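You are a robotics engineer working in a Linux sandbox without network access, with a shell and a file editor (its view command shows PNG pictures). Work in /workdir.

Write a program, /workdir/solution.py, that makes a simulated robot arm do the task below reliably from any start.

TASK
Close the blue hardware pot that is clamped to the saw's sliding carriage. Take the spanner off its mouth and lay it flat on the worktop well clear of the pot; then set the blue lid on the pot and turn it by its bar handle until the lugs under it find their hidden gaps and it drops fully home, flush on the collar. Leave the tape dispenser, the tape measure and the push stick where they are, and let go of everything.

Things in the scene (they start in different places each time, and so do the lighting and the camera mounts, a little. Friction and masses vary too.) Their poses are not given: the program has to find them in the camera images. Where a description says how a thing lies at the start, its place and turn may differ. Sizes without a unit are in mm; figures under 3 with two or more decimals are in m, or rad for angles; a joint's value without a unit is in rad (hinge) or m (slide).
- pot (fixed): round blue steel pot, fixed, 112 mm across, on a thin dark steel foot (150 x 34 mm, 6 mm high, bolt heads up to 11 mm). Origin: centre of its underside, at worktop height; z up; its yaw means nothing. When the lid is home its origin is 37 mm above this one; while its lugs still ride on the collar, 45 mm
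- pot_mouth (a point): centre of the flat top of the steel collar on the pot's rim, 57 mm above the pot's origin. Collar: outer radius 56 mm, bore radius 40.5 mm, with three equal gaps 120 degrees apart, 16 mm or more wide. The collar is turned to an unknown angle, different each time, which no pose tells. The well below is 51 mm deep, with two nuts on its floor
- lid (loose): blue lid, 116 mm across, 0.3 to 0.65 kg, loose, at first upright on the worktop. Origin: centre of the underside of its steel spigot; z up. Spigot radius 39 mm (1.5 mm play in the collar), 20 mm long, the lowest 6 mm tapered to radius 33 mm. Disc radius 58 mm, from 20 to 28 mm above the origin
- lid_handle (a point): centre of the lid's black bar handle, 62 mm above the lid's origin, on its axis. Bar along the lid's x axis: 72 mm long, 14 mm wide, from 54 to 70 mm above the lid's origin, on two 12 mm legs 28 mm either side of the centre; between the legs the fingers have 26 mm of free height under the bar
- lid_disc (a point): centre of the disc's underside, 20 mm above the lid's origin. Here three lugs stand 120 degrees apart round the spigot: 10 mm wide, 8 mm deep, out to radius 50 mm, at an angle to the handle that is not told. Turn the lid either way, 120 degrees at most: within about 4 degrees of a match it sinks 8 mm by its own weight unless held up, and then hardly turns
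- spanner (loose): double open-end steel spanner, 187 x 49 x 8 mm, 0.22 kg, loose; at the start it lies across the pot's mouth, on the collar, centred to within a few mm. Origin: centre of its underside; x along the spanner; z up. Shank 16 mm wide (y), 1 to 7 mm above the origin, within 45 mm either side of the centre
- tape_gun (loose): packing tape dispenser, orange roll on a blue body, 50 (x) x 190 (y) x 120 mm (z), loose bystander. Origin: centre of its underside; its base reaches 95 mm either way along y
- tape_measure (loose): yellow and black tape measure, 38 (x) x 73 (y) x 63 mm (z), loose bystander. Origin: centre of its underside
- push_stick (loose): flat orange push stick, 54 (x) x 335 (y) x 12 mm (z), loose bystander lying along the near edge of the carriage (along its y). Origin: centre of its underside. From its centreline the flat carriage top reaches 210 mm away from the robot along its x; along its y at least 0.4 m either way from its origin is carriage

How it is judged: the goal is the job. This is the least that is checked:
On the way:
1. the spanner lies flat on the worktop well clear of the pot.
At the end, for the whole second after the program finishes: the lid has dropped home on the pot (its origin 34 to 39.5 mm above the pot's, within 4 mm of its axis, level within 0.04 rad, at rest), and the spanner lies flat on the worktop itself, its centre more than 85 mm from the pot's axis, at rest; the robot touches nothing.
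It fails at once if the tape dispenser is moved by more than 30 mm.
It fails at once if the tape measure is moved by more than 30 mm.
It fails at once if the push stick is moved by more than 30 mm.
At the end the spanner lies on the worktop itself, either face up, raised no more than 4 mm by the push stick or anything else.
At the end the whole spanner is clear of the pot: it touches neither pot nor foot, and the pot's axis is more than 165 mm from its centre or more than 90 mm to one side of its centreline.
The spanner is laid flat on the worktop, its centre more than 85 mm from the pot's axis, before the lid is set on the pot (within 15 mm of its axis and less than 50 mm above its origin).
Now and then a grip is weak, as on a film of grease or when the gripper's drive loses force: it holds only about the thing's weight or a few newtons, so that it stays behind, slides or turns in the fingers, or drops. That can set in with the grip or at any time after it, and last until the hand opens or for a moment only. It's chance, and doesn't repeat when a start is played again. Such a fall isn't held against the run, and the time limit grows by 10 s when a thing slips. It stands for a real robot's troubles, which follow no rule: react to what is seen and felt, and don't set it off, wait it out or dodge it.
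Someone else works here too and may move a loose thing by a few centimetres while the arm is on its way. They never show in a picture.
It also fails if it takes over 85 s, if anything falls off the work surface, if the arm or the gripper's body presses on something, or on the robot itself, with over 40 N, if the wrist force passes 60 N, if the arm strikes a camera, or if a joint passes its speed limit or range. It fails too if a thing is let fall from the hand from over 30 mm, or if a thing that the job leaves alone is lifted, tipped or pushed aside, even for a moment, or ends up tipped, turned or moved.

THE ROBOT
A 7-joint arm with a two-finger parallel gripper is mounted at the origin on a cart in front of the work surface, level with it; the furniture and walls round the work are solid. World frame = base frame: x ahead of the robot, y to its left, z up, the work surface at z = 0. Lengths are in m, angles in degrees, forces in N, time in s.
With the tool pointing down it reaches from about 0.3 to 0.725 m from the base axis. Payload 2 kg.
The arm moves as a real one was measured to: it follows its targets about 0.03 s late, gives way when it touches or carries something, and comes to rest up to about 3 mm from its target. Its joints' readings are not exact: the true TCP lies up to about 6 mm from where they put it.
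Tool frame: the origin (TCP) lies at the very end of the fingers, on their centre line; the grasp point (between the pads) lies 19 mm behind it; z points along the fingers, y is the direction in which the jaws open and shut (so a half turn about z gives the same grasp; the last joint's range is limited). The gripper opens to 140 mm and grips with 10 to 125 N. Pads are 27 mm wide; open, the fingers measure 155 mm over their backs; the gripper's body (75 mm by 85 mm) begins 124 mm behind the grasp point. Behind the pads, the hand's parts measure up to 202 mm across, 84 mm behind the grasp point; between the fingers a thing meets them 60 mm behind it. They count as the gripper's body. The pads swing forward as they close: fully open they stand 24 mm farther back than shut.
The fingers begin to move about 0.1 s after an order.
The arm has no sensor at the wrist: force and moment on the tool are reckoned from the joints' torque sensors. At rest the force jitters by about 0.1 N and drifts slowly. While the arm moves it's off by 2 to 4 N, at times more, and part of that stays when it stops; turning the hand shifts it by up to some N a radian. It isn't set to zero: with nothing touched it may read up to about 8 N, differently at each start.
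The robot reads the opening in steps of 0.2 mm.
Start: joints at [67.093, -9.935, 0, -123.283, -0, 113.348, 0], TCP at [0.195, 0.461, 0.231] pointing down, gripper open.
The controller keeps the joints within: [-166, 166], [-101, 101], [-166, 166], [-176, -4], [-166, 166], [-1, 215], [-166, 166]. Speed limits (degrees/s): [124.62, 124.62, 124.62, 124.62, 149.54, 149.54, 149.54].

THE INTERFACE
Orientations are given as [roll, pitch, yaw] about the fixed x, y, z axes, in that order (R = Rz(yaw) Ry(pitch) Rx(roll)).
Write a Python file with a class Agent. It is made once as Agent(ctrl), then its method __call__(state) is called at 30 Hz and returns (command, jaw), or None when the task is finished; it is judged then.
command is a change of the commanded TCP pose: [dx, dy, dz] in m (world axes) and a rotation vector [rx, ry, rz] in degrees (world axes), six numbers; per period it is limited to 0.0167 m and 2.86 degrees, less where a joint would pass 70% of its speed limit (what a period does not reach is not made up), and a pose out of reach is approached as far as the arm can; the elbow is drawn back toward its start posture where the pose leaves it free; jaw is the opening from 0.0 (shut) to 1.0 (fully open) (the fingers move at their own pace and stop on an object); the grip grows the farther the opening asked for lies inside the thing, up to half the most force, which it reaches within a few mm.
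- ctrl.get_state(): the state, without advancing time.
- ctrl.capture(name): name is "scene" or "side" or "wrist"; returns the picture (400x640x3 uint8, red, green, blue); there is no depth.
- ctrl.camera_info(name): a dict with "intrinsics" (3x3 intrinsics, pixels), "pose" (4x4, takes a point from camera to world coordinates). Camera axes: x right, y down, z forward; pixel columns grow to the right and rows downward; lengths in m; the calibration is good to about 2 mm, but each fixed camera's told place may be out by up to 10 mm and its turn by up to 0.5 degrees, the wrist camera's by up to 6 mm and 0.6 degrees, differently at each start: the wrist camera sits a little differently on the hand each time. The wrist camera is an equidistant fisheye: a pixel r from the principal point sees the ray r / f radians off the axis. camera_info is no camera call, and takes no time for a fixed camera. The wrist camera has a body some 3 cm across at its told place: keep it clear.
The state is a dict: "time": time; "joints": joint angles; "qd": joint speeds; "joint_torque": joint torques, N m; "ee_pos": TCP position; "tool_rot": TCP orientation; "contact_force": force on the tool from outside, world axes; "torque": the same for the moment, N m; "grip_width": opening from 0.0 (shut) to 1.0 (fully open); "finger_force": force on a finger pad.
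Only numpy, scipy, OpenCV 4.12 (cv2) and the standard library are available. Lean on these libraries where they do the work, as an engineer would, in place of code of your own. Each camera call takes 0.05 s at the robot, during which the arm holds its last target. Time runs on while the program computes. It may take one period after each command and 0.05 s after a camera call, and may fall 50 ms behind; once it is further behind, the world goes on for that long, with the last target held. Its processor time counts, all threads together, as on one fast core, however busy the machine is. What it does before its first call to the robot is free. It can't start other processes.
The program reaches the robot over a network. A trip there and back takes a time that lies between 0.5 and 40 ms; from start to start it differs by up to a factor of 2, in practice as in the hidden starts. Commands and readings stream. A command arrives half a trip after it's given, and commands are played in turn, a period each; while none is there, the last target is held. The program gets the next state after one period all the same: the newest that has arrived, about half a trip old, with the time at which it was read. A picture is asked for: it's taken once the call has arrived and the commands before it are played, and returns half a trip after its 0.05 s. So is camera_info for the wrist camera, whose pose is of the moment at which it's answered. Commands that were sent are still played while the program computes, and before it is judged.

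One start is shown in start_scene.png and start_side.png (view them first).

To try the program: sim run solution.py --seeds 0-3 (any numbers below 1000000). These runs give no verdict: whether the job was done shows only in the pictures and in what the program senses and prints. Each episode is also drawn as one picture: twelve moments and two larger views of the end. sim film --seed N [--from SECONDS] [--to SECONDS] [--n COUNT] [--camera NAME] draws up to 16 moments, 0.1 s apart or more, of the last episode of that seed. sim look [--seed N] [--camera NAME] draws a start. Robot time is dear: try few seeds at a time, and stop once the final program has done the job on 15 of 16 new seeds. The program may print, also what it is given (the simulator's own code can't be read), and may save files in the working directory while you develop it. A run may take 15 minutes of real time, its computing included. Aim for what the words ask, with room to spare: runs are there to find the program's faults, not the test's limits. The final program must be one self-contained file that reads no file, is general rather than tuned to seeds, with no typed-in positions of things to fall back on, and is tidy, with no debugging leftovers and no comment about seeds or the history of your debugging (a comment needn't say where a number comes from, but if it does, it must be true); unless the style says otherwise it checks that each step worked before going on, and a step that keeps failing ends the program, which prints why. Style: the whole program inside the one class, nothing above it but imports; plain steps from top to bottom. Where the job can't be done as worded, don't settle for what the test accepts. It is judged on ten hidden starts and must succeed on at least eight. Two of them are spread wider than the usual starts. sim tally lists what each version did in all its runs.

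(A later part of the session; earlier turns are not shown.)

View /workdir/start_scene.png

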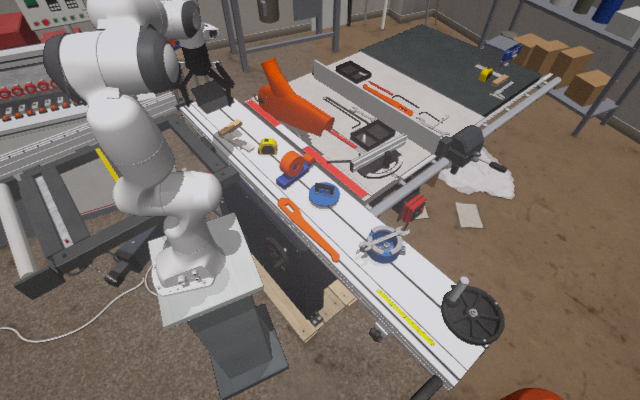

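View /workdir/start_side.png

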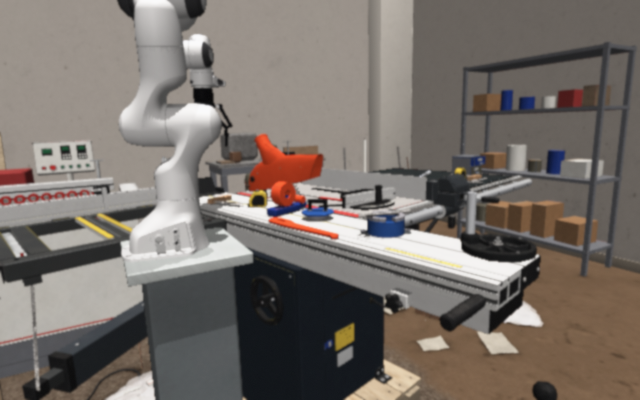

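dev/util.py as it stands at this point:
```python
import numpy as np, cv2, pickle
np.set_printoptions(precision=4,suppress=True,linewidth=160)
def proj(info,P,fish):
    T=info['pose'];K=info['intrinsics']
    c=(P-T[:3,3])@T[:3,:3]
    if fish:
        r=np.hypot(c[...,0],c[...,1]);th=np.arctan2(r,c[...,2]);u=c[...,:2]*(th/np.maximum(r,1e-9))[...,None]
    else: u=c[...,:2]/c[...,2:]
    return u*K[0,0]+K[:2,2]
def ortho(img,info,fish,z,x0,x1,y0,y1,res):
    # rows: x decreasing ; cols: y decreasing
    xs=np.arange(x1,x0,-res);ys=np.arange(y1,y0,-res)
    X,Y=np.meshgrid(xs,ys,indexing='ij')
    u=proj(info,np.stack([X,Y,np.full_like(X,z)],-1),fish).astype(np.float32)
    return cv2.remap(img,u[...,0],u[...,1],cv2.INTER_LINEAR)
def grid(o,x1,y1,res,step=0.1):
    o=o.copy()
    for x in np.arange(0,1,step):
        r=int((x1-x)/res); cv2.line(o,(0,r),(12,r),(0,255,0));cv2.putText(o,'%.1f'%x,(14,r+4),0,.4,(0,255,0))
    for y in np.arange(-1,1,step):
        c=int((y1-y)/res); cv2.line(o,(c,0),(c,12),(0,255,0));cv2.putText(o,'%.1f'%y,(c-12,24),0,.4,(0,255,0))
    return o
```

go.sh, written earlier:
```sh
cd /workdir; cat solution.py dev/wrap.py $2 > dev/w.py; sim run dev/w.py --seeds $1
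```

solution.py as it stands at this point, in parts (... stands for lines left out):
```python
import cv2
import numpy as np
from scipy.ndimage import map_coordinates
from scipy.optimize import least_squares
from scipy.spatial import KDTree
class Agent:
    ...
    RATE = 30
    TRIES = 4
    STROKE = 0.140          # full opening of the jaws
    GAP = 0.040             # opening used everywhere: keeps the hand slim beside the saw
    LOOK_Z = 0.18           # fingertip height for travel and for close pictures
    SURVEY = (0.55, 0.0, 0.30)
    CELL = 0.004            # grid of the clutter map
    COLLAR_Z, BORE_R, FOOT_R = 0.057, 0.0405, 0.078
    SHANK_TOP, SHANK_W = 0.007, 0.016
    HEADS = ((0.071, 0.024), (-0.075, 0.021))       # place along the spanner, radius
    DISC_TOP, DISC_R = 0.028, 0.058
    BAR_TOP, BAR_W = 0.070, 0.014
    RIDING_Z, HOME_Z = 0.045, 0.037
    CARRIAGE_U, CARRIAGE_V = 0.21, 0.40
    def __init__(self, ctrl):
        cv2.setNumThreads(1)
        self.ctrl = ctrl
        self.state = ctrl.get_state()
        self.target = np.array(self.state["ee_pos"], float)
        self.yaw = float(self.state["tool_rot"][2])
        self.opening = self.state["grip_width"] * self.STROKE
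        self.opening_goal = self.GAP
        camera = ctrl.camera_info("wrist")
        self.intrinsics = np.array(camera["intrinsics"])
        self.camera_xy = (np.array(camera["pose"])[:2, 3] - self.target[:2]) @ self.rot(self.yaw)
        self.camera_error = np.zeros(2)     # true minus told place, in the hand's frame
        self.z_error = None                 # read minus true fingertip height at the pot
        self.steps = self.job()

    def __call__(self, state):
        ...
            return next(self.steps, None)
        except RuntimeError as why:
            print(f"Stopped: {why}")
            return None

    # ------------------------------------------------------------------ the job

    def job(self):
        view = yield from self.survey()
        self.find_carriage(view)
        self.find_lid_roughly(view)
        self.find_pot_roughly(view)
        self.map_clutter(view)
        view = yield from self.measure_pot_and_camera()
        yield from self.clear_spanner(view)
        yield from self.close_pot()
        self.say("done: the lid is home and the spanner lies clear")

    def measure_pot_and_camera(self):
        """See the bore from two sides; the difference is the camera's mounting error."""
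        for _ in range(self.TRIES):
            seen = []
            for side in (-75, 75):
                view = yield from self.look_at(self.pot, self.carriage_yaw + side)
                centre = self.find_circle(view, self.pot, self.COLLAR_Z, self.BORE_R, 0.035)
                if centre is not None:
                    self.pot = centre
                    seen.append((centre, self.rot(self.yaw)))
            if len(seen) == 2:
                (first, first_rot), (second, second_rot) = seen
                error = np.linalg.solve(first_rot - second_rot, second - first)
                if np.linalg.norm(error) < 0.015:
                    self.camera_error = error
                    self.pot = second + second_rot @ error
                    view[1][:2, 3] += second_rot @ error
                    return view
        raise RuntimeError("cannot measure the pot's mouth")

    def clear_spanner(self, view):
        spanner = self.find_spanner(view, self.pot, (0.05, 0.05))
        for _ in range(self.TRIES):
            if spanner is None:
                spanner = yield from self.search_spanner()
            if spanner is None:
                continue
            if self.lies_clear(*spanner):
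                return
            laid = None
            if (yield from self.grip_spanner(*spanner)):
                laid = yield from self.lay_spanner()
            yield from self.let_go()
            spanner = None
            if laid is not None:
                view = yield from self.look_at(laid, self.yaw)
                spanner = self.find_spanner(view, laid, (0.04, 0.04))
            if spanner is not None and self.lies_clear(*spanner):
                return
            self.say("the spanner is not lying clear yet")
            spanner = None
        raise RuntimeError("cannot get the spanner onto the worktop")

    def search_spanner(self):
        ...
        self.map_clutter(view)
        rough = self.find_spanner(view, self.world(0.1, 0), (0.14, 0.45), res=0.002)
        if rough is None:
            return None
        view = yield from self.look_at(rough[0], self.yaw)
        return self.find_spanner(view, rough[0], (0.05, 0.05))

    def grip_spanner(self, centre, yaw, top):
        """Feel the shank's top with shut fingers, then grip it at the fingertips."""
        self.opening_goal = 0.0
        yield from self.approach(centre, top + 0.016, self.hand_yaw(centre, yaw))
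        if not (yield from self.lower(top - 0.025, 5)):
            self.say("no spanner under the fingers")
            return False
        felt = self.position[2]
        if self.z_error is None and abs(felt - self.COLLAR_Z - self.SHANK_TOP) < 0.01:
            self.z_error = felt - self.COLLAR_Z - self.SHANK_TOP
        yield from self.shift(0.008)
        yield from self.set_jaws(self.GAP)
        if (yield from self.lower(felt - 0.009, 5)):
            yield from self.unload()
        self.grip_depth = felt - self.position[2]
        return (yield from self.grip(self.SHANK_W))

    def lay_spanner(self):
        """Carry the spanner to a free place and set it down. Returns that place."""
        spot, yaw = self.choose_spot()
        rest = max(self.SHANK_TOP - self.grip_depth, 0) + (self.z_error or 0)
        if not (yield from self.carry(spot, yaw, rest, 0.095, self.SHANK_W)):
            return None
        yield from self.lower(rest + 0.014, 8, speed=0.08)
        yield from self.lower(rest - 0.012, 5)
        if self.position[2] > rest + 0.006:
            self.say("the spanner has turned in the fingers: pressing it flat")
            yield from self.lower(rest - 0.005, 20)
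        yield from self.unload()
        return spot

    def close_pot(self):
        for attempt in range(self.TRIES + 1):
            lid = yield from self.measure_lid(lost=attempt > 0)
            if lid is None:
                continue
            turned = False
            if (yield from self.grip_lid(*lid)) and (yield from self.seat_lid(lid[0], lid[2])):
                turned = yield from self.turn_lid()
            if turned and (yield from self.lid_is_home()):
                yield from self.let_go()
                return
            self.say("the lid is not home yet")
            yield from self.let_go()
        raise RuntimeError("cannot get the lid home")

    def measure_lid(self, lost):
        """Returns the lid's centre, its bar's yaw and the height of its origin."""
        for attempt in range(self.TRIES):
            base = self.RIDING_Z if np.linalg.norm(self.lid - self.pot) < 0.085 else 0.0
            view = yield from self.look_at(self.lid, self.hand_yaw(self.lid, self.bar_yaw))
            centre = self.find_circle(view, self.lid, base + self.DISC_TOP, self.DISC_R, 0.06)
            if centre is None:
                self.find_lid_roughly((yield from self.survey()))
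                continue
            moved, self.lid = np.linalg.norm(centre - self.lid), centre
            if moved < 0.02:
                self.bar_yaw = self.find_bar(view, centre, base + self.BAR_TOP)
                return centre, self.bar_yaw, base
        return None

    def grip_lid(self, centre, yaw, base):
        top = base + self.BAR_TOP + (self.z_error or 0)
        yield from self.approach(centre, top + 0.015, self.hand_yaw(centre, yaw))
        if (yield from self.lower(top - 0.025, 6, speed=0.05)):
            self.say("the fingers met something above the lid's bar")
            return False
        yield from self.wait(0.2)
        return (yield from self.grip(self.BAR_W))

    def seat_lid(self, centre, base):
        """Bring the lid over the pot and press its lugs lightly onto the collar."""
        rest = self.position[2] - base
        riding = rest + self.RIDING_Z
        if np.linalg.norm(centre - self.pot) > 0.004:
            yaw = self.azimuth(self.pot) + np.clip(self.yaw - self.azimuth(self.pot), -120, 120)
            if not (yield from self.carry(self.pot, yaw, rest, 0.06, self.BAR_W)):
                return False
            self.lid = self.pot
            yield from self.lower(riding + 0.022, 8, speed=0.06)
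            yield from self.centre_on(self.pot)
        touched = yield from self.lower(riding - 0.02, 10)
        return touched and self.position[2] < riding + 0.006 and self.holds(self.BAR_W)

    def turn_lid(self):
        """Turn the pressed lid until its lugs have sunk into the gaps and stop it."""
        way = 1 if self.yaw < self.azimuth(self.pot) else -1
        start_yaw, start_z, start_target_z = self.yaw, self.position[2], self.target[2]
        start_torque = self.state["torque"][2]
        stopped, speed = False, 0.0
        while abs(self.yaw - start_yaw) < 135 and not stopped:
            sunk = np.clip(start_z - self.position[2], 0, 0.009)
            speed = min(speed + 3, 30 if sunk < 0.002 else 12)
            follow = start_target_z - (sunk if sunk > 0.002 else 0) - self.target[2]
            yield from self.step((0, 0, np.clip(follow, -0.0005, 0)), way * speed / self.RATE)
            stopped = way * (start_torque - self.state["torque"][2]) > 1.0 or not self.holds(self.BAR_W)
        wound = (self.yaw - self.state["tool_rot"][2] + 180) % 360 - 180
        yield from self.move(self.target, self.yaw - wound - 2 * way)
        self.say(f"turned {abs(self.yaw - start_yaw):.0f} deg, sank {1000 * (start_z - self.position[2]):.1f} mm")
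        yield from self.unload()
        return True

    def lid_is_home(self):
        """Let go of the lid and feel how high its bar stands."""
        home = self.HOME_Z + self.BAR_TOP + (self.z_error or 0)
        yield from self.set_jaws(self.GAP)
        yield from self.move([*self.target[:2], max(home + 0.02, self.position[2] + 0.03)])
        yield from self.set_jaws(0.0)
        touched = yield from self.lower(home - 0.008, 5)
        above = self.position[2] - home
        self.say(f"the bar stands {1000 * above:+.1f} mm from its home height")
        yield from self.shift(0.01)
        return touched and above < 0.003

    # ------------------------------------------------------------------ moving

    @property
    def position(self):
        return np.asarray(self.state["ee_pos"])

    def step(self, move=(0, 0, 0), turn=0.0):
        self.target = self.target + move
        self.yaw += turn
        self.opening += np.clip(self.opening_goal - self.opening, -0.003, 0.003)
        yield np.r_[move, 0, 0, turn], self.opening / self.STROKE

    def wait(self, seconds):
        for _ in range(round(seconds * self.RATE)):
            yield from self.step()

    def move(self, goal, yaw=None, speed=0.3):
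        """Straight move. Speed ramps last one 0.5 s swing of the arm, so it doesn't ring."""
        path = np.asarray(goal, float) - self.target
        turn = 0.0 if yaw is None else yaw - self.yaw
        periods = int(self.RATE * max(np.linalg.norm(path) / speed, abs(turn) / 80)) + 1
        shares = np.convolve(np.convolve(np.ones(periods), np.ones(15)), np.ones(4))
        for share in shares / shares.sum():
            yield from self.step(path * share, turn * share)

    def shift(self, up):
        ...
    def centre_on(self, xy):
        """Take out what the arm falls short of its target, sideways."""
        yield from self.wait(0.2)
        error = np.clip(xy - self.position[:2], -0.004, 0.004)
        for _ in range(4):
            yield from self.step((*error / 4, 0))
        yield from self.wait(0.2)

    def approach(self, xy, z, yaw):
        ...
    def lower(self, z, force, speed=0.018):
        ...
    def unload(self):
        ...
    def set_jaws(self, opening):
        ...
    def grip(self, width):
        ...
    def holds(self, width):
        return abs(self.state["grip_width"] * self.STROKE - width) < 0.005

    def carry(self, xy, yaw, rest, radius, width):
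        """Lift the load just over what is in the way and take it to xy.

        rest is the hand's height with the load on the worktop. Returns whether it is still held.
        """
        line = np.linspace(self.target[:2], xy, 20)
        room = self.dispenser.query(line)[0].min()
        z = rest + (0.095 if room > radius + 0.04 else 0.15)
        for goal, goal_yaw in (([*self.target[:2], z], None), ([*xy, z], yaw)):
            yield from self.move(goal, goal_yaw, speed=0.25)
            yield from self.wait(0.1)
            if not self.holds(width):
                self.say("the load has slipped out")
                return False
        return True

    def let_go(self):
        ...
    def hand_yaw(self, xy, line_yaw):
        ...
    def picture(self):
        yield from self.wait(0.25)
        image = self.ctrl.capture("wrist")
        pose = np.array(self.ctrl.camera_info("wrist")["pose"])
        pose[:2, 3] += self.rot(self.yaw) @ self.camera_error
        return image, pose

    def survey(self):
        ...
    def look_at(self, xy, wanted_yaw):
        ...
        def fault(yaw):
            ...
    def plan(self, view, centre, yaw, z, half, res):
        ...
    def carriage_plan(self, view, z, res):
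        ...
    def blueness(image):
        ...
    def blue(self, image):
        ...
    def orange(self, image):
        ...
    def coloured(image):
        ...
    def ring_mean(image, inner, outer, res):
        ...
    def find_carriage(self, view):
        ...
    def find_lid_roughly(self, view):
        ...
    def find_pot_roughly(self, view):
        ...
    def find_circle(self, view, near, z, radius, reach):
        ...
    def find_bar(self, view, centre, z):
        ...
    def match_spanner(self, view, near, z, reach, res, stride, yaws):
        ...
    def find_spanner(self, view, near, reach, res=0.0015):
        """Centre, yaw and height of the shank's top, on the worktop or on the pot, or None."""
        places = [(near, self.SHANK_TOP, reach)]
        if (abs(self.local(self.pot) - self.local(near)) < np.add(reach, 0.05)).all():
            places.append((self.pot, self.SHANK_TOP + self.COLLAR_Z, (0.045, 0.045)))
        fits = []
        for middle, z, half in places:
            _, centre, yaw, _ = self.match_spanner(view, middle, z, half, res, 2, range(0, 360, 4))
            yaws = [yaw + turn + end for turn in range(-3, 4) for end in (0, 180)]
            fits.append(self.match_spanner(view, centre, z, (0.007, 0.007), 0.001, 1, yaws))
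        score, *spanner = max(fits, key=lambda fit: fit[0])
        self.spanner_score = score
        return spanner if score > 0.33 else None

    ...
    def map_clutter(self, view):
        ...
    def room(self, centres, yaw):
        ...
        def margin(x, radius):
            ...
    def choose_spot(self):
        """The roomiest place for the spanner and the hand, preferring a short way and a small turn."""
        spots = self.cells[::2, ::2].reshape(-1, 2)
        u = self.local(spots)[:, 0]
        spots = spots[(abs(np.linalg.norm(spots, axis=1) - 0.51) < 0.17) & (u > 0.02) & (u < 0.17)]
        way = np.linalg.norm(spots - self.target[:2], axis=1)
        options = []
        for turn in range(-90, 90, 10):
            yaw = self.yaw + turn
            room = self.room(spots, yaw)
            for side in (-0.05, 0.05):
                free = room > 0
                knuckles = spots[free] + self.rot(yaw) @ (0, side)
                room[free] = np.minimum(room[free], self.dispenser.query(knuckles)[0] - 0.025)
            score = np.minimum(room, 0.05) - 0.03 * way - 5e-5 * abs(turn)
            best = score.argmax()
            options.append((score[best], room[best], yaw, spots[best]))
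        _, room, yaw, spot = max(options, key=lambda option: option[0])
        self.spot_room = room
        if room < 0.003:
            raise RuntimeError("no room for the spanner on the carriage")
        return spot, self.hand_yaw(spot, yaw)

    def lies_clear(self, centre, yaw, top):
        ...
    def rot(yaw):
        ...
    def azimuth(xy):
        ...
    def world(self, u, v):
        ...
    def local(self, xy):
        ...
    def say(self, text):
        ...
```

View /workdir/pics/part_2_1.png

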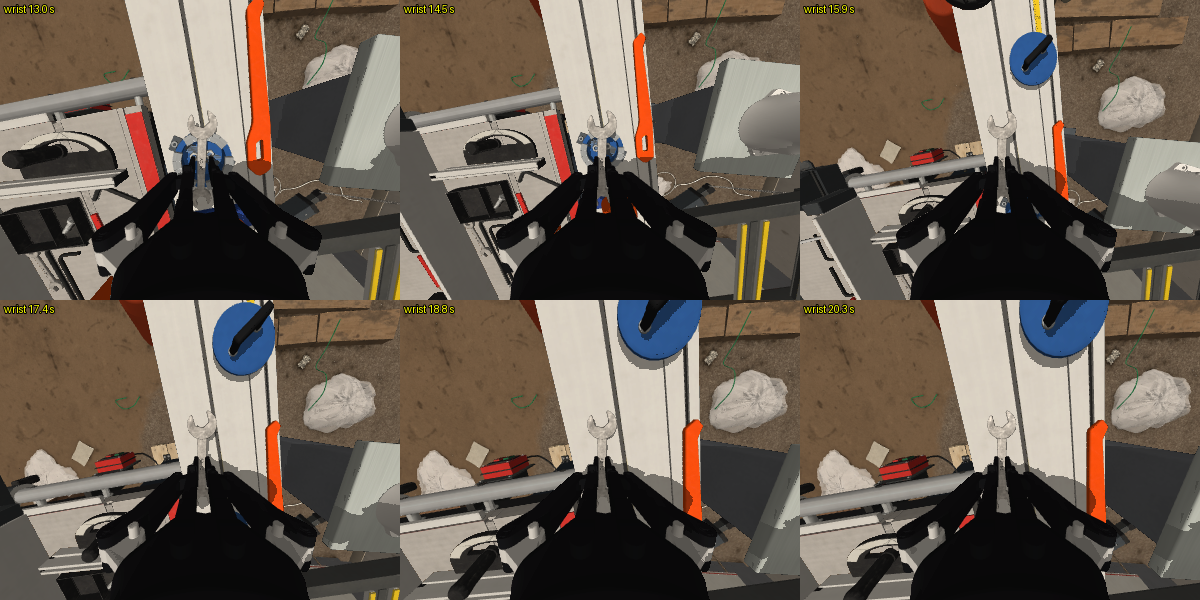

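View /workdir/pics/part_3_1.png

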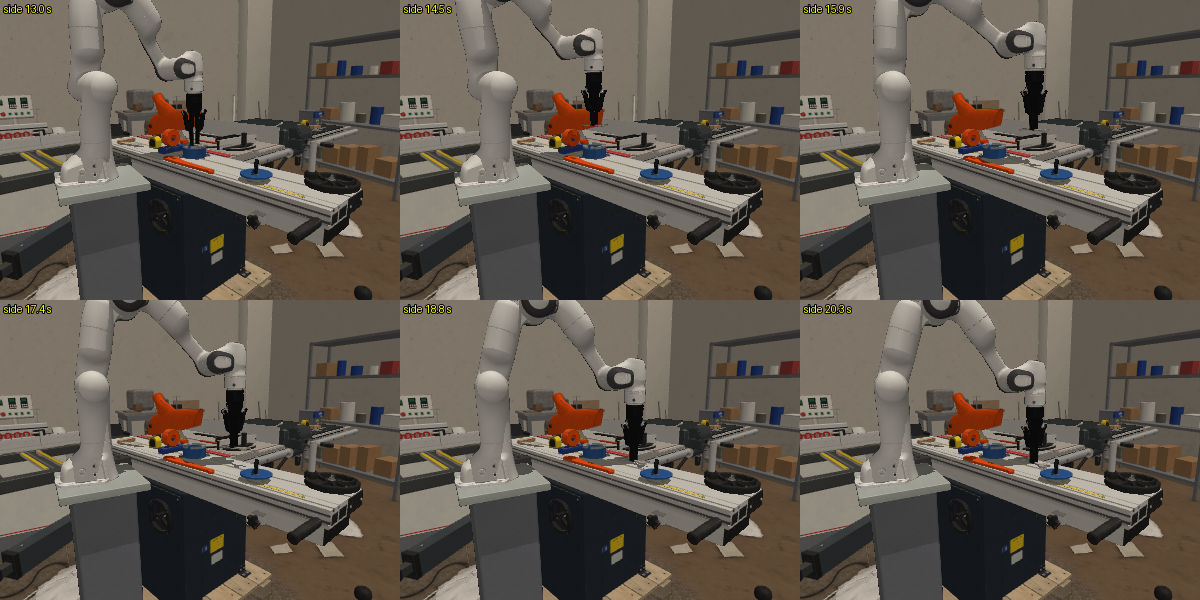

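```bash
cd /workdir; cat > dev/x1.py <<'E'

_B=Agent
class Agent(_B):
    def grip(s,w):
        yield from s.picture()
        r=yield from super().grip(w)
        yield from s.picture()
        return r
    def carry(s,*a):
        r=yield from super().carry(*a)
        yield from s.picture()
        return r
    def unload(s):
        yield from s.picture()
        yield from super().unload()
    def let_go(s):
        yield from s.set_jaws(s.GAP)
        yield from s.picture()
        yield from s.shift(.03)
        raise RuntimeError('test over')
E
sh dev/go.sh 1 dev/x1.py; cd dev; python3 -c "
from util import *
l,p,d=pickle.load(open('data/r_463_103.pkl','rb'))
print([x[0] for x in p])
cv2.imwrite('../m.png',cv2.resize(np.hstack([x[1][70:330,280:390] for x in p[3:]]),None,fx=3.4,fy=3.4,interpolation=cv2.INTER_CUBIC)[...,::-1])"
```

View /workdir/m.png

```text
seed 1: ran (24.96 s, 0.06 s of it while the program computed)
  peaks (forces smoothed over 0.04 s; joint_speed as a share of its limit): {'wrist_N': 17.71, 'joint_speed': 0.57}
  printed:
      6.8 s    . spanner 0.32 [0.4189 0.1366] 68 0.007
      6.8 s    . spanner 0.58 [0.4649 0.106 ] 275 0.064
     10.0 s    . touch [0.4651 0.1059 0.0652] aim 0.0390 F [-1.4 -0.2  8.2] w -0.0
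     14.0 s    . spot (array([ 0.5511226 , -0.09920797]), np.float64(95.00000000000001)) room 0.051 camerr [-0.0028  0.0034] zerr 0.0011981265365135904 depth 0.0084 pot uv [0.124 0.103]
     20.3 s    . touch [ 0.5514 -0.0989  0.0092] aim -0.0108 F [-0.1 -1.5  4.7] w 11.8
     20.3 s  the spanner has turned in the fingers: pressing it flat
    Stopped: test over
    /workdir/dev/data/r_463_103.pkl
seed 1 drawn, picture: /workdir/pics/film_19_1.png
1 run
[2.3167, 4.0167, 6.85, 12.875, 14.0083, 17.0, 21.5, 22.8333]
```

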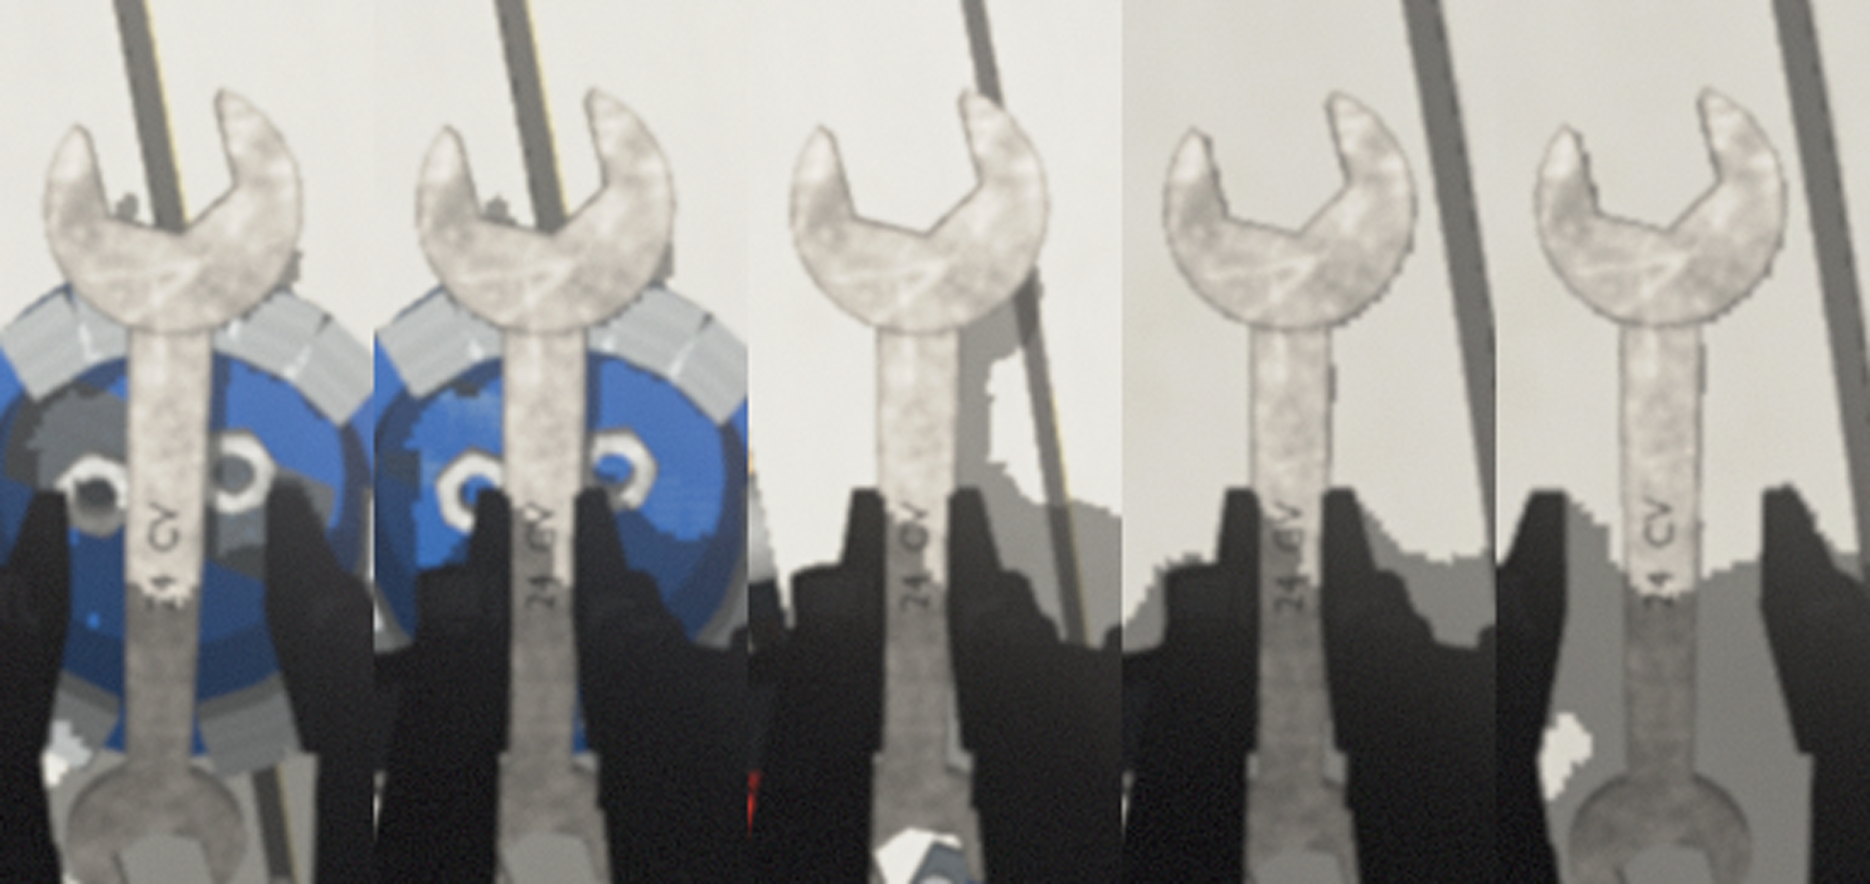

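```bash
cd /workdir; python3 - <<'E'
s=open('solution.py').read()
def sub(a,b,new):
    global s
    i=s.index(a);j=s.index(b,i);s=s[:i]+new+s[j:]
def rep(a,b):
    global s
    assert s.count(a)==1,a
    s=s.replace(a,b)
sub("    def job(self):","    def measure_pot_and_camera",'''    def job(self):
        view = yield from self.survey()
        self.find_carriage(view)
        self.find_lid_roughly(view)
        self.find_pot_roughly(view)
        self.map_clutter(view)
        view = yield from self.measure_pot_and_camera()
        place = yield from self.clear_spanner(self.find_spanner(view, self.pot, (0.02, 0.02)))
        tries = yield from self.close_pot()
        if tries > 1:       # a dropped lid may have knocked the spanner
            yield from self.clear_spanner((yield from self.look_for_spanner(place)))
        self.say("done: the lid is home and the spanner lies clear")

''')
sub("    def clear_spanner","    def grip_spanner",'''    def clear_spanner(self, spanner):
        """Move the spanner until it is seen lying clear of everything. Returns where."""
        for _ in range(self.TRIES):
            if spanner is None:
                spanner = yield from self.search_spanner()
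            if spanner is None:
                continue
            if not self.lies_clear(*spanner):
                if (yield from self.grip_spanner(*spanner)):
                    yield from self.lay_spanner()
                yield from self.let_go()
                spanner = yield from self.look_for_spanner(self.last_touched)
            if spanner is not None and self.lies_clear(*spanner):
                self.say("the spanner lies clear")
                return spanner[0]
            self.say("the spanner is not seen lying clear")
        raise RuntimeError("cannot get the spanner onto the worktop")

    def look_for_spanner(self, near):
        for _ in range(2):
            view = yield from self.look_at(near, self.yaw)
            spanner = self.find_spanner(view, near, (0.07, 0.07))
            if spanner is None or np.linalg.norm(spanner[0] - near) < 0.03:
                break
            near = spanner[0]
        return spanner

    def search_spanner(self):
        view = yield from self.survey()
        self.find_lid_roughly(view)
        self.map_clutter(view)
        rough = self.find_spanner(view, self.world(0.1, 0), (0.12, 0.45), res=0.002)
        return rough and (yield from self.look_for_spanner(rough[0]))

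''')
rep('''        self.opening_goal = 0.0
        yield from self.approach''','''        self.opening_goal = 0.0
        self.last_touched = centre
        yield from self.approach''')
rep('''        if self.z_error is None and abs(felt - self.COLLAR_Z - self.SHANK_TOP) < 0.01:
            self.z_error = felt - self.COLLAR_Z - self.SHANK_TOP
''','''        if not self.z_error and top > self.COLLAR_Z and abs(felt - top) < 0.012:
            self.z_error = felt - top
''')
rep("self.z_error = None                 #","self.z_error = 0.0                  #")
s=s.replace("(self.z_error or 0)","self.z_error")
sub("    def lay_spanner","    def turn_lid",'''    def lay_spanner(self):
        """Carry the spanner to a free place and set it down."""
        spot, yaw = self.choose_spot()
        rest = max(self.SHANK_TOP - self.grip_depth, 0) + self.z_error
        if not (yield from self.carry(spot, yaw, rest, 0.095, self.SHANK_W)):
            return
        yield from self.lower(rest + 0.018, 8, speed=0.08)
        yield from self.lower(rest - 0.012, 5)
        if self.position[2] > rest + 0.006:
            self.say("the spanner sits tilted in the fingers: pressing it flat")
            yield from self.lower(rest - 0.004, 18)
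        yield from self.unload()

    def close_pot(self):
        """Set the lid on and turn it until it is felt to be home. Returns the number of tries."""
        for attempt in range(1, self.TRIES + 2):
            base = yield from self.reach_lid()
            home = ((yield from self.grip_lid(base))
                    and (yield from self.seat_lid(base))
                    and (yield from self.turn_lid())
                    and (yield from self.lid_is_home()))
            yield from self.let_go()
            if home:
                return attempt
            self.say("the lid is not home yet")
            self.lid = self.last_touched
        raise RuntimeError("cannot get the lid home")

    def reach_lid(self):
        """Measure the lid from above and stop just over its bar. Returns its origin's height."""
        for _ in range(self.TRIES + 2):
            base = self.RIDING_Z if np.linalg.norm(self.lid - self.pot) < 0.085 else 0.0
            view = yield from self.look_at(self.lid, self.hand_yaw(self.lid, self.bar_yaw))
            centre = self.find_circle(view, self.lid, base + self.DISC_TOP, self.DISC_R, 0.07)
            if centre is None:
                self.find_lid_roughly((yield from self.survey()))
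                continue
            off_centre, self.lid = np.linalg.norm(centre - self.lid), centre
            if off_centre > 0.02:
                continue
            self.bar_yaw = self.find_bar(view, centre, base + self.BAR_TOP)
            over_bar = base + self.BAR_TOP + self.z_error + 0.018
            yield from self.approach(centre, over_bar, self.hand_yaw(centre, self.bar_yaw))
            now = self.find_circle((yield from self.picture()), centre, base + self.DISC_TOP, self.DISC_R, 0.06)
            if now is None or np.linalg.norm(now - centre) < 0.008:
                return base
            self.say("the lid has been moved")
            self.lid = now
            yield from self.let_go()
        raise RuntimeError("cannot measure the lid")

    def grip_lid(self, base):
        self.last_touched = self.lid
        if (yield from self.lower(base + self.BAR_TOP + self.z_error - 0.025, 6, speed=0.05)):
            self.say("the fingers met something beside the lid's bar")
            return False
        return (yield from self.grip(self.BAR_W))

    def seat_lid(self, base):
        """Bring the lid over the pot and press its lugs lightly onto the collar."""
        rest = self.position[2] - base
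        riding = rest + self.RIDING_Z
        if np.linalg.norm(self.lid - self.pot) > 0.004:
            yaw = self.azimuth(self.pot) + np.clip(self.yaw - self.azimuth(self.pot), -120, 120)
            if not (yield from self.carry(self.pot, yaw, rest, 0.06, self.BAR_W)):
                return False
            yield from self.lower(riding + 0.022, 8, speed=0.06)
            yield from self.centre_on(self.pot)
        self.lid = self.pot
        touched = yield from self.lower(riding - 0.02, 9)
        if touched and self.position[2] < riding + 0.007 and self.holds(self.BAR_W):
            return True
        self.say("the lid did not come to rest on its lugs")
        yield from self.unload()
        return False

''')
sub("    def turn_lid","    # ------------------------------------------------------------------ moving",'''    def turn_lid(self):
        """Turn the pressed lid, following it down, until its lugs stop it. Returns whether they did."""
        way = 1 if self.yaw < self.azimuth(self.pot) else -1
        start_yaw, start_z, pressing_z = self.yaw, self.position[2], self.target[2]
        start_torque = self.state["torque"][2]
        stopped, speed = False, 0.0
        while abs(self.yaw - start_yaw) < 130 and not stopped:
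            sinking = start_z - self.position[2] > 0.002
            goal_z = pressing_z - sinking * (self.RIDING_Z - self.HOME_Z)
            speed = min(speed + 3, 15 if sinking else 30)
            yield from self.step((0, 0, np.clip(goal_z - self.target[2], -0.0006, 0)), way * speed / self.RATE)
            stopped = way * (start_torque - self.state["torque"][2]) > 1.0 or not self.holds(self.BAR_W)
        yield from self.move([*self.target[:2], goal_z], self.yaw + self.yaw_error - 2 * way)
        self.say(f"the lid turned {abs(self.yaw - start_yaw):.0f} deg"
                 f" and the hand sank {1000 * (start_z - self.position[2]):.1f} mm")
        self.bar_yaw = self.yaw
        yield from self.unload()
        return stopped

    def lid_is_home(self):
        """Let go of the lid and feel how high its bar stands: 8 mm higher while the lugs ride.

        A spanner that lay with one end in a gap makes the bar seem up to 3 mm higher than it is.
        """
        home = self.HOME_Z + self.BAR_TOP + self.z_error
        yield from self.set_jaws(self.GAP)
        yield from self.move([*self.target[:2], home + 0.02])
        yield from self.set_jaws(0.0)
        touched = yield from self.lower(home - 0.008, 5)
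        above = self.position[2] - home
        self.say(f"the bar stands {1000 * above:+.1f} mm from its home height")
        yield from self.shift(0.01)
        return touched and above < 0.005

''')
rep('''    def step(self''','''    @property
    def yaw_error(self):
        return (self.state["tool_rot"][2] - self.yaw + 180) % 360 - 180

    def step(self''')
rep('''    def move(self, goal''','''    def settle(self):
        """Come to rest in free air, and give up any motion that the controller did not play."""
        yield from self.wait(0.25)
        if np.linalg.norm(self.position - self.target) > 0.006 or abs(self.yaw_error) > 1:
            self.target, self.yaw = self.position.copy(), self.yaw + self.yaw_error

    def move(self, goal''')
rep('''        yield from self.wait(0.2)
        error = np.clip(xy - self.position[:2], -0.004, 0.004)
        for _ in range(4):
            yield from self.step((*error / 4, 0))
        yield from self.wait(0.2)
''','''        yield from self.wait(0.2)
        error = xy - self.position[:2]
        periods = 4 + int(np.linalg.norm(error) / 0.001)
        for _ in range(periods):
            yield from self.step((*error / periods, 0))
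        yield from self.wait(0.15)
''')
rep("        return abs(self.state[\"grip_width\"] * self.STROKE - width) < 0.005","""        \"\"\"Whether the jaws are on a thing that wide; the fingers flex, so they read less.\"\"\"
        return -0.007 < self.state["grip_width"] * self.STROKE - width < 0.004""")
rep('''            yield from self.move(goal, goal_yaw, speed=0.25)
            yield from self.wait(0.1)
''','''            for command in self.move(goal, goal_yaw, speed=0.25):
                if self.holds(width):
                    self.last_touched = self.position[:2]
                yield command
            yield from self.settle()
''')
rep('''        yield from self.wait(0.25)
        image = self.ctrl''','''        yield from self.settle()
        image = self.ctrl''')
rep("        self.spanner_score = score\n","")
rep("        self.spot_room = room\n","")
open('solution.py','w').write(s)
w=open('dev/wrap.py').read()
w+='''    def find_circle(s,v,near,z,r,reach):
        c=super().find_circle(v,near,z,r,reach)
        s.say('  . circle r%.0f z%.3f %s off %s'%(r*1000,z,c if c is None else c.round(4),c if c is None else ((c-near)*1000).round(1)));return c
'''
open('dev/wrap.py','w').write(w)
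E
sh dev/go.sh 2-7
```

```text
seed 2: ran (46.83 s, 0.35 s of it while the program computed)
  peaks (forces smoothed over 0.04 s; joint_speed as a share of its limit): {'wrist_N': 15.67, 'joint_speed': 0.71}; upsets: ['lid was moved 19 mm at 16.4 s']
  printed:
      4.2 s    . circle r40 z0.057 [0.4019 0.2341] off [-3.9 11.1]
      7.1 s    . circle r40 z0.057 [0.3939 0.2402] off [-8.   6.1]
      7.1 s    . spanner 0.21 [0.3847 0.2148] 347 0.007
      7.1 s    . spanner 0.57 [0.3947 0.2376] 179 0.064
     10.9 s    . touch [0.395  0.2376 0.0661] aim 0.0390 F [-3.  -2.3  7.2] w 0.0
     14.3 s    . spot (array([0.46495469, 0.08459526]), np.float64(59.000000000000014)) room 0.035 camerr [-0.0041 -0.0032] zerr 0.0021427998824160716 depth 0.0083 pot uv [0.089 0.24 ]
     20.1 s    . touch [0.465  0.0837 0.0025] aim -0.0099 F [-2.4 -1.3  4.1] w 12.4
     23.3 s    . spanner 0.62 [0.466  0.0866] 240 0.007
     23.3 s  the spanner lies clear
     24.8 s    . circle r58 z0.028 [ 0.5331 -0.074 ] off [ 12.5 -14. ]
     26.7 s    . circle r58 z0.028 [ 0.5332 -0.0739] off [0.1 0.1]
     37.0 s    . touch [0.3978 0.2366 0.0924] aim 0.0730 F [-3.1 -2.8  7.7] w 11.3
     39.2 s  the lid turned 32 deg and the hand sank 8.0 mm
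     43.4 s    . touch [0.3984 0.2366 0.1089] aim 0.1011 F [-2.8 -2.9  6.6] w 0.0
     43.4 s  the bar stands -0.3 mm from its home height
     45.5 s  done: the lid is home and the spanner lies clear
    /workdir/dev/data/r_397_236.pkl
seed 3: ran (46.37 s, 0.4 s of it while the program computed)
  peaks (forces smoothed over 0.04 s; joint_speed as a share of its limit): {'wrist_N': 13.19, 'joint_speed': 0.51}; upsets: ['lid was moved 25 mm at 3.2 s']
  printed:
      4.2 s    . circle r40 z0.057 [0.4704 0.0161] off [-3.5 -6.8]
      7.1 s    . circle r40 z0.057 [0.4698 0.0164] off [-0.7  0.3]
      7.1 s    . spanner 0.34 [0.4697 0.0156] 52 0.007
      7.1 s    . spanner 0.61 [0.4698 0.0171] 234 0.064
     10.2 s    . touch [0.47   0.0168 0.0656] aim 0.0390 F [-1.2  0.2  9.4] w 0.0
     13.6 s    . spot (array([ 0.55061255, -0.32716527]), np.float64(34.00000000000001)) room 0.053 camerr [-0.0002 -0.0003] zerr 0.001602529962532545 depth 0.0084 pot uv [0.11  0.013]
     19.9 s    . touch [ 0.5506 -0.3263  0.0048] aim -0.0104 F [-0.4 -0.2  7.7] w 11.6
     23.1 s    . spanner 0.56 [ 0.5514 -0.3274] 214 0.007
     23.1 s  the spanner lies clear
     24.7 s    . circle r58 z0.028 [ 0.5269 -0.1372] off [-13.3  21. ]
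     25.8 s    . circle r58 z0.028 [ 0.527  -0.1373] off [ 0.1 -0. ]
     27.7 s    . circle r58 z0.028 [ 0.5267 -0.1367] off [-0.3  0.5]
     36.1 s    . touch [0.4711 0.0161 0.0916] aim 0.0722 F [-0.4 -1.1  7.8] w 11.3
     38.9 s  the lid turned 49 deg and the hand sank 8.0 mm
     42.9 s    . touch [0.4713 0.0163 0.1089] aim 0.1006 F [-1.7 -1.4  8.6] w 0.0
     42.9 s  the bar stands +0.3 mm from its home height
     45.0 s  done: the lid is home and the spanner lies clear
    /workdir/dev/data/r_470_16.pkl
seed 4: ran (46.61 s, 0.35 s of it while the program computed)
  peaks (forces smoothed over 0.04 s; joint_speed as a share of its limit): {'wrist_N': 14.84, 'joint_speed': 0.7}
  printed:
      4.3 s    . circle r40 z0.057 [0.4485 0.2432] off [11.5 -6.1]
      7.2 s    . circle r40 z0.057 [0.449  0.2409] off [ 0.5 -2.3]
      7.2 s    . spanner 0.28 [0.4418 0.2479] 125 0.007
      7.2 s    . spanner 0.61 [0.4471 0.2416] 305 0.064
     10.3 s    . touch [0.4472 0.242  0.0658] aim 0.0390 F [-1.8 -2.2  9.3] w 0.0
     13.7 s    . spot (array([0.3079407 , 0.27014655]), np.float64(95.0)) room 0.036 camerr [ 0.0012 -0.0001] zerr 0.001818910186271408 depth 0.0084 pot uv [0.149 0.236]
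     19.2 s    . touch [0.3077 0.2701 0.0021] aim -0.0102 F [-2.9 -3.5  6.3] w 12.4
     22.4 s    . spanner 0.58 [0.307  0.2706] 275 0.007
     22.4 s  the spanner lies clear
     25.0 s    . circle r58 z0.028 [ 0.4852 -0.0734] off [0.6 0.1]
     26.8 s    . circle r58 z0.028 [ 0.4835 -0.0718] off [-1.6  1.5]
     35.9 s    . touch [0.4498 0.2425 0.0925] aim 0.0725 F [-5.   3.5  8.9] w 11.3
     39.1 s  the lid turned 62 deg and the hand sank 8.0 mm
     43.2 s    . touch [0.4507 0.2418 0.1092] aim 0.1008 F [-3.2 -0.1  6.7] w 0.0
     43.2 s  the bar stands +0.4 mm from its home height
     45.3 s  done: the lid is home and the spanner lies clear
    /workdir/dev/data/r_449_242.pkl
seed 5: ran (46.51 s, 0.22 s of it while the program computed)
  peaks (forces smoothed over 0.04 s; joint_speed as a share of its limit): {'wrist_N': 12.7, 'joint_speed': 0.54}
  printed:
      4.2 s    . circle r40 z0.057 [0.4789 0.0512] off [-1.9 -5.4]
      7.0 s    . circle r40 z0.057 [0.4758 0.0411] off [ -3.1 -10. ]
      7.0 s    . spanner 0.34 [0.4778 0.043 ] 219 0.007
      7.0 s    . spanner 0.66 [0.4806 0.0463] 39 0.064
     10.3 s    . touch [0.4806 0.046  0.0654] aim 0.0390 F [-0.  -2.7  9.6] w 0.0
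     13.7 s    . spot (array([ 0.53609752, -0.26901155]), np.float64(39.00000000000001)) room 0.052 camerr [ 0.0046 -0.0028] zerr 0.001444421771930382 depth 0.0086 pot uv [0.131 0.035]
     19.8 s    . touch [ 0.5359 -0.2681  0.0035] aim -0.0106 F [ 1.5 -1.4  6.4] w 12.4
     23.0 s    . spanner 0.60 [ 0.5387 -0.2684] 39 0.007
     23.0 s  the spanner lies clear
     24.6 s    . circle r58 z0.028 [ 0.5172 -0.1028] off [ 5.3 -3.2]
     26.4 s    . circle r58 z0.028 [ 0.5166 -0.1036] off [-0.6 -0.8]
     34.6 s    . touch [0.4795 0.0458 0.0917] aim 0.0721 F [ 0.1 -2.2  6.2] w 11.3
     39.0 s  the lid turned 90 deg and the hand sank 8.0 mm
     43.1 s    . touch [0.4799 0.0454 0.109 ] aim 0.1004 F [ 1.3 -6.   6.6] w 0.0
     43.1 s  the bar stands +0.5 mm from its home height
     45.2 s  done: the lid is home and the spanner lies clear
    /workdir/dev/data/r_478_45.pkl
seed 6: ran (48.87 s, 0.18 s of it while the program computed)
  peaks (forces smoothed over 0.04 s; joint_speed as a share of its limit): {'wrist_N': 8.48, 'joint_speed': 0.71}
  printed:
      4.5 s    . circle r40 z0.057 [ 0.5631 -0.3032] off [  3.8 -22.9]
      7.3 s    . circle r40 z0.057 [ 0.5589 -0.3029] off [-4.2  0.3]
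      7.3 s    . spanner 0.32 [ 0.5527 -0.3095] 206 0.007
      7.3 s    . spanner 0.64 [ 0.5634 -0.305 ] 203 0.064
     10.7 s    . touch [ 0.5638 -0.3044  0.0671] aim 0.0390 F [-0.5  1.3  8.2] w -0.0
     14.1 s    . spot (array([ 0.51431588, -0.13184638]), np.float64(52.999999999999964)) room 0.045 camerr [-0.0007 -0.0021] zerr 0.0031230988858773484 depth 0.0089 pot uv [ 0.117 -0.326]
     20.8 s    . touch [ 0.514  -0.1313  0.0029] aim -0.0089 F [-1.6  1.   6.7] w 12.4
     24.0 s    . spanner 0.58 [ 0.5126 -0.1307] 233 0.007
     24.0 s  the spanner lies clear
     26.0 s    . circle r58 z0.028 [0.3641 0.2477] off [ 0.1 -3.6]
     27.8 s    . circle r58 z0.028 [0.365  0.2482] off [0.9 0.5]
     38.8 s    . touch [ 0.5615 -0.3038  0.095 ] aim 0.0736 F [-0.4 -1.6  6.6] w 11.2
     41.4 s  the lid turned 44 deg and the hand sank 8.0 mm
     45.4 s    . touch [ 0.5619 -0.3037  0.1102] aim 0.1021 F [-1.2 -3.6  6.8] w 0.0
     45.4 s  the bar stands +0.1 mm from its home height
     47.5 s  done: the lid is home and the spanner lies clear
    /workdir/dev/data/r_560_-303.pkl
seed 7: ran (46.54 s, 0.13 s of it while the program computed)
  peaks (forces smoothed over 0.04 s; joint_speed as a share of its limit): {'wrist_N': 11.45, 'joint_speed': 0.65}
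  printed:
      4.3 s    . circle r40 z0.057 [ 0.5592 -0.2065] off [  2.3 -15.9]
      7.1 s    . circle r40 z0.057 [ 0.5592 -0.2041] off [-0.   2.4]
      7.1 s    . spanner 0.27 [ 0.5431 -0.1987] 196 0.007
      7.1 s    . spanner 0.69 [ 0.5594 -0.2072] 183 0.064
     10.7 s    . touch [ 0.5597 -0.2067  0.067 ] aim 0.0390 F [-1.7 -2.4  9. ] w 0.0
     14.1 s    . spot (array([ 0.55977649, -0.34942971]), np.float64(13.000000000000009)) room 0.043 camerr [-0.0012  0.0003] zerr 0.0030404059821217133 depth 0.0088 pot uv [ 0.137 -0.225]
     19.7 s    . touch [ 0.5594 -0.3484  0.0039] aim -0.0090 F [-1.2 -1.9  6.7] w 12.4
     22.9 s    . spanner 0.52 [ 0.5645 -0.3485] 13 0.007
     22.9 s  the spanner lies clear
     24.6 s    . circle r58 z0.028 [ 0.495  -0.0761] off [-2.7  0. ]
     26.4 s    . circle r58 z0.028 [ 0.4948 -0.075 ] off [-0.2  1.1]
     34.6 s    . touch [ 0.5591 -0.205   0.0943] aim 0.0737 F [-4.2 -4.2  8.2] w 11.2
     39.0 s  the lid turned 92 deg and the hand sank 8.1 mm
     43.1 s    . touch [ 0.5602 -0.2066  0.1098] aim 0.1020 F [-2.  -2.4  9. ] w -0.0
     43.1 s  the bar stands -0.3 mm from its home height
     45.2 s  done: the lid is home and the spanner lies clear
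    /workdir/dev/data/r_558_-205.pkl
seed 2 drawn, picture: /workdir/pics/film_25_2.png
seed 3 drawn, picture: /workdir/pics/film_25_3.png
seed 4 drawn, picture: /workdir/pics/film_25_4.png
seed 5 drawn, picture: /workdir/pics/film_25_5.png
seed 6 drawn, picture: /workdir/pics/film_25_6.png
seed 7 drawn, picture: /workdir/pics/film_25_7.png
6 run
```

View /workdir/pics/film_25_4.png

```bash
cd /workdir/dev; python3 -c "
from util import *
import glob
lim=np.array([124.62]*4+[149.54]*3)
for f in sorted(glob.glob('data/r_*')):
    l,p,d=pickle.load(open(f,'rb'))
    q=np.array([s['qd'] for s in l])/lim;t=np.array([s['time'] for s in l]);J=np.array([s['joints'] for s in l])
    print(f,abs(q).max(0).round(2),sorted(set(t[abs(q).max(1)>.6].round().astype(int).tolist())),J.min(0).round(),J.max(0).round())
"
```

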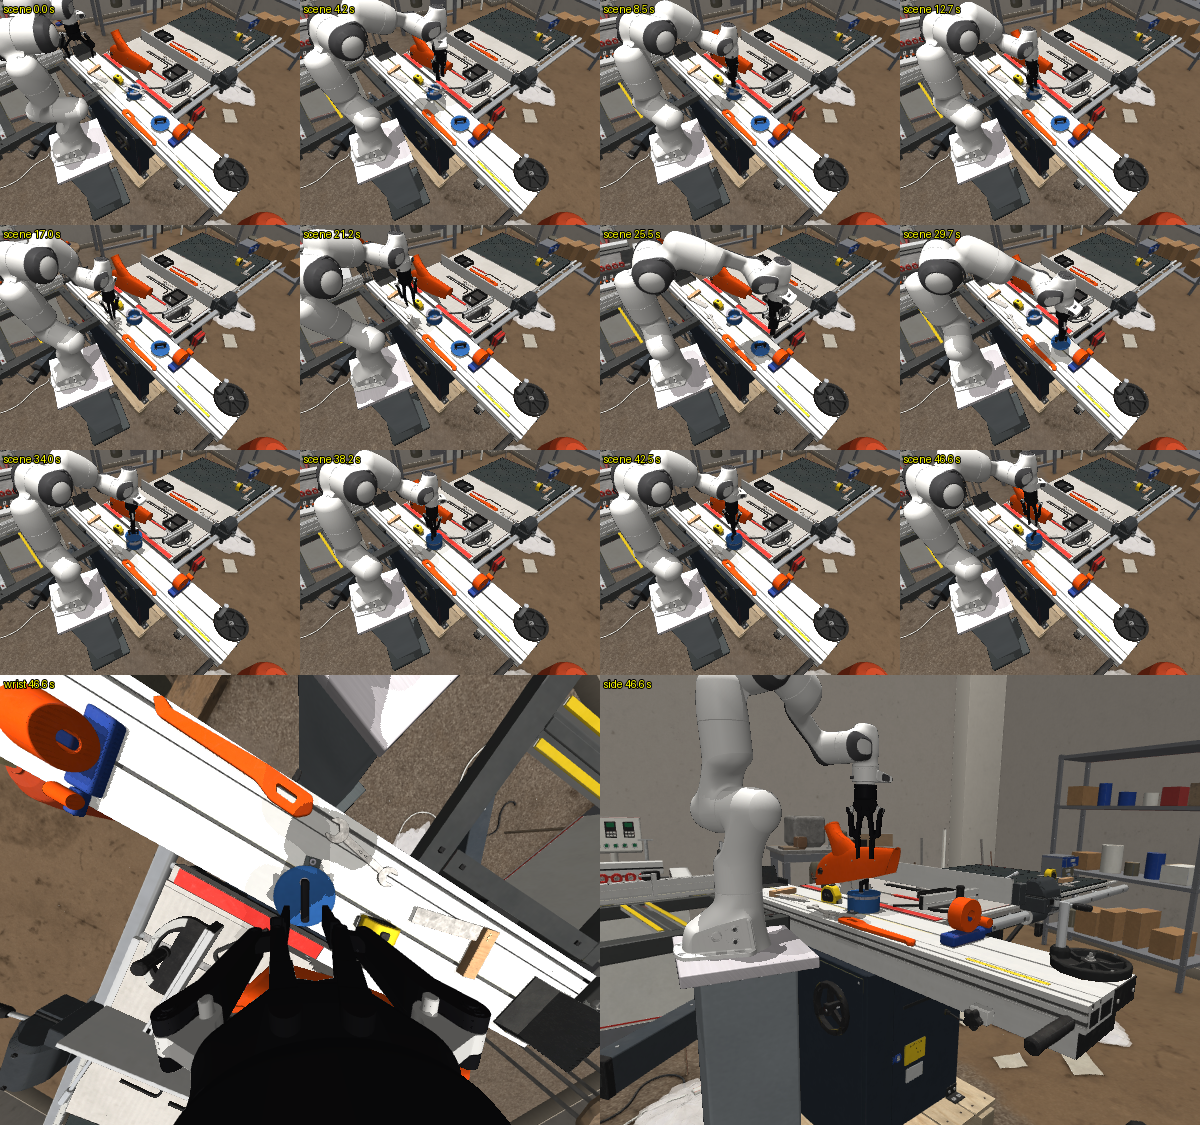

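```text
data/r_397_236.pkl [0.24 0.28 0.2  0.33 0.08 0.32 0.71] [3, 4, 16] [  -6.  -23.  -25. -144.   -6.  102.  -59.] [  67.   10.   16. -105.    5.  149.   82.]
data/r_449_242.pkl [0.24 0.3  0.18 0.34 0.08 0.36 0.7 ] [3, 4] [  -7.  -24.  -25. -154.   -6.  102.  -96.] [  67.    4.   15. -105.    3.  152.   82.]
data/r_463_103.pkl [0.24 0.28 0.16 0.32 0.08 0.22 0.57] [] [  -9.  -23.  -25. -141.   -6.  102. -106.] [  67.   17.   -0. -105.    1.  143.   66.]
data/r_470_16.pkl [0.24 0.28 0.16 0.32 0.08 0.25 0.51] [] [ -29.  -23.  -25. -142.   -6.  102.  -78.] [ 67.  29.   8. -90.   4. 140.  58.]
data/r_478_45.pkl [0.24 0.28 0.16 0.32 0.08 0.26 0.54] [] [ -25.  -23.  -25. -140.   -6.  102.  -75.] [  67.   23.    8. -102.    3.  140.   75.]
data/r_558_-205.pkl [0.24 0.29 0.16 0.43 0.09 0.24 0.65] [24] [ -32.  -23.  -25. -136.   -6.  102. -103.] [ 67.  32.   5. -78.   8. 140.  36.]
data/r_560_-303.pkl [0.24 0.28 0.2  0.32 0.09 0.29 0.71] [25] [ -28.  -23.  -25. -148.   -6.  102. -112.] [ 67.  27.  22. -84.  10. 145.  61.]
data/r_575_-298.pkl [0.24 0.28 0.16 0.4  0.09 0.3  0.5 ] [] [ -27.  -23.  -25. -139.   -6.  102. -111.] [ 67.  30.  13. -79.  11. 146.  26.]
```

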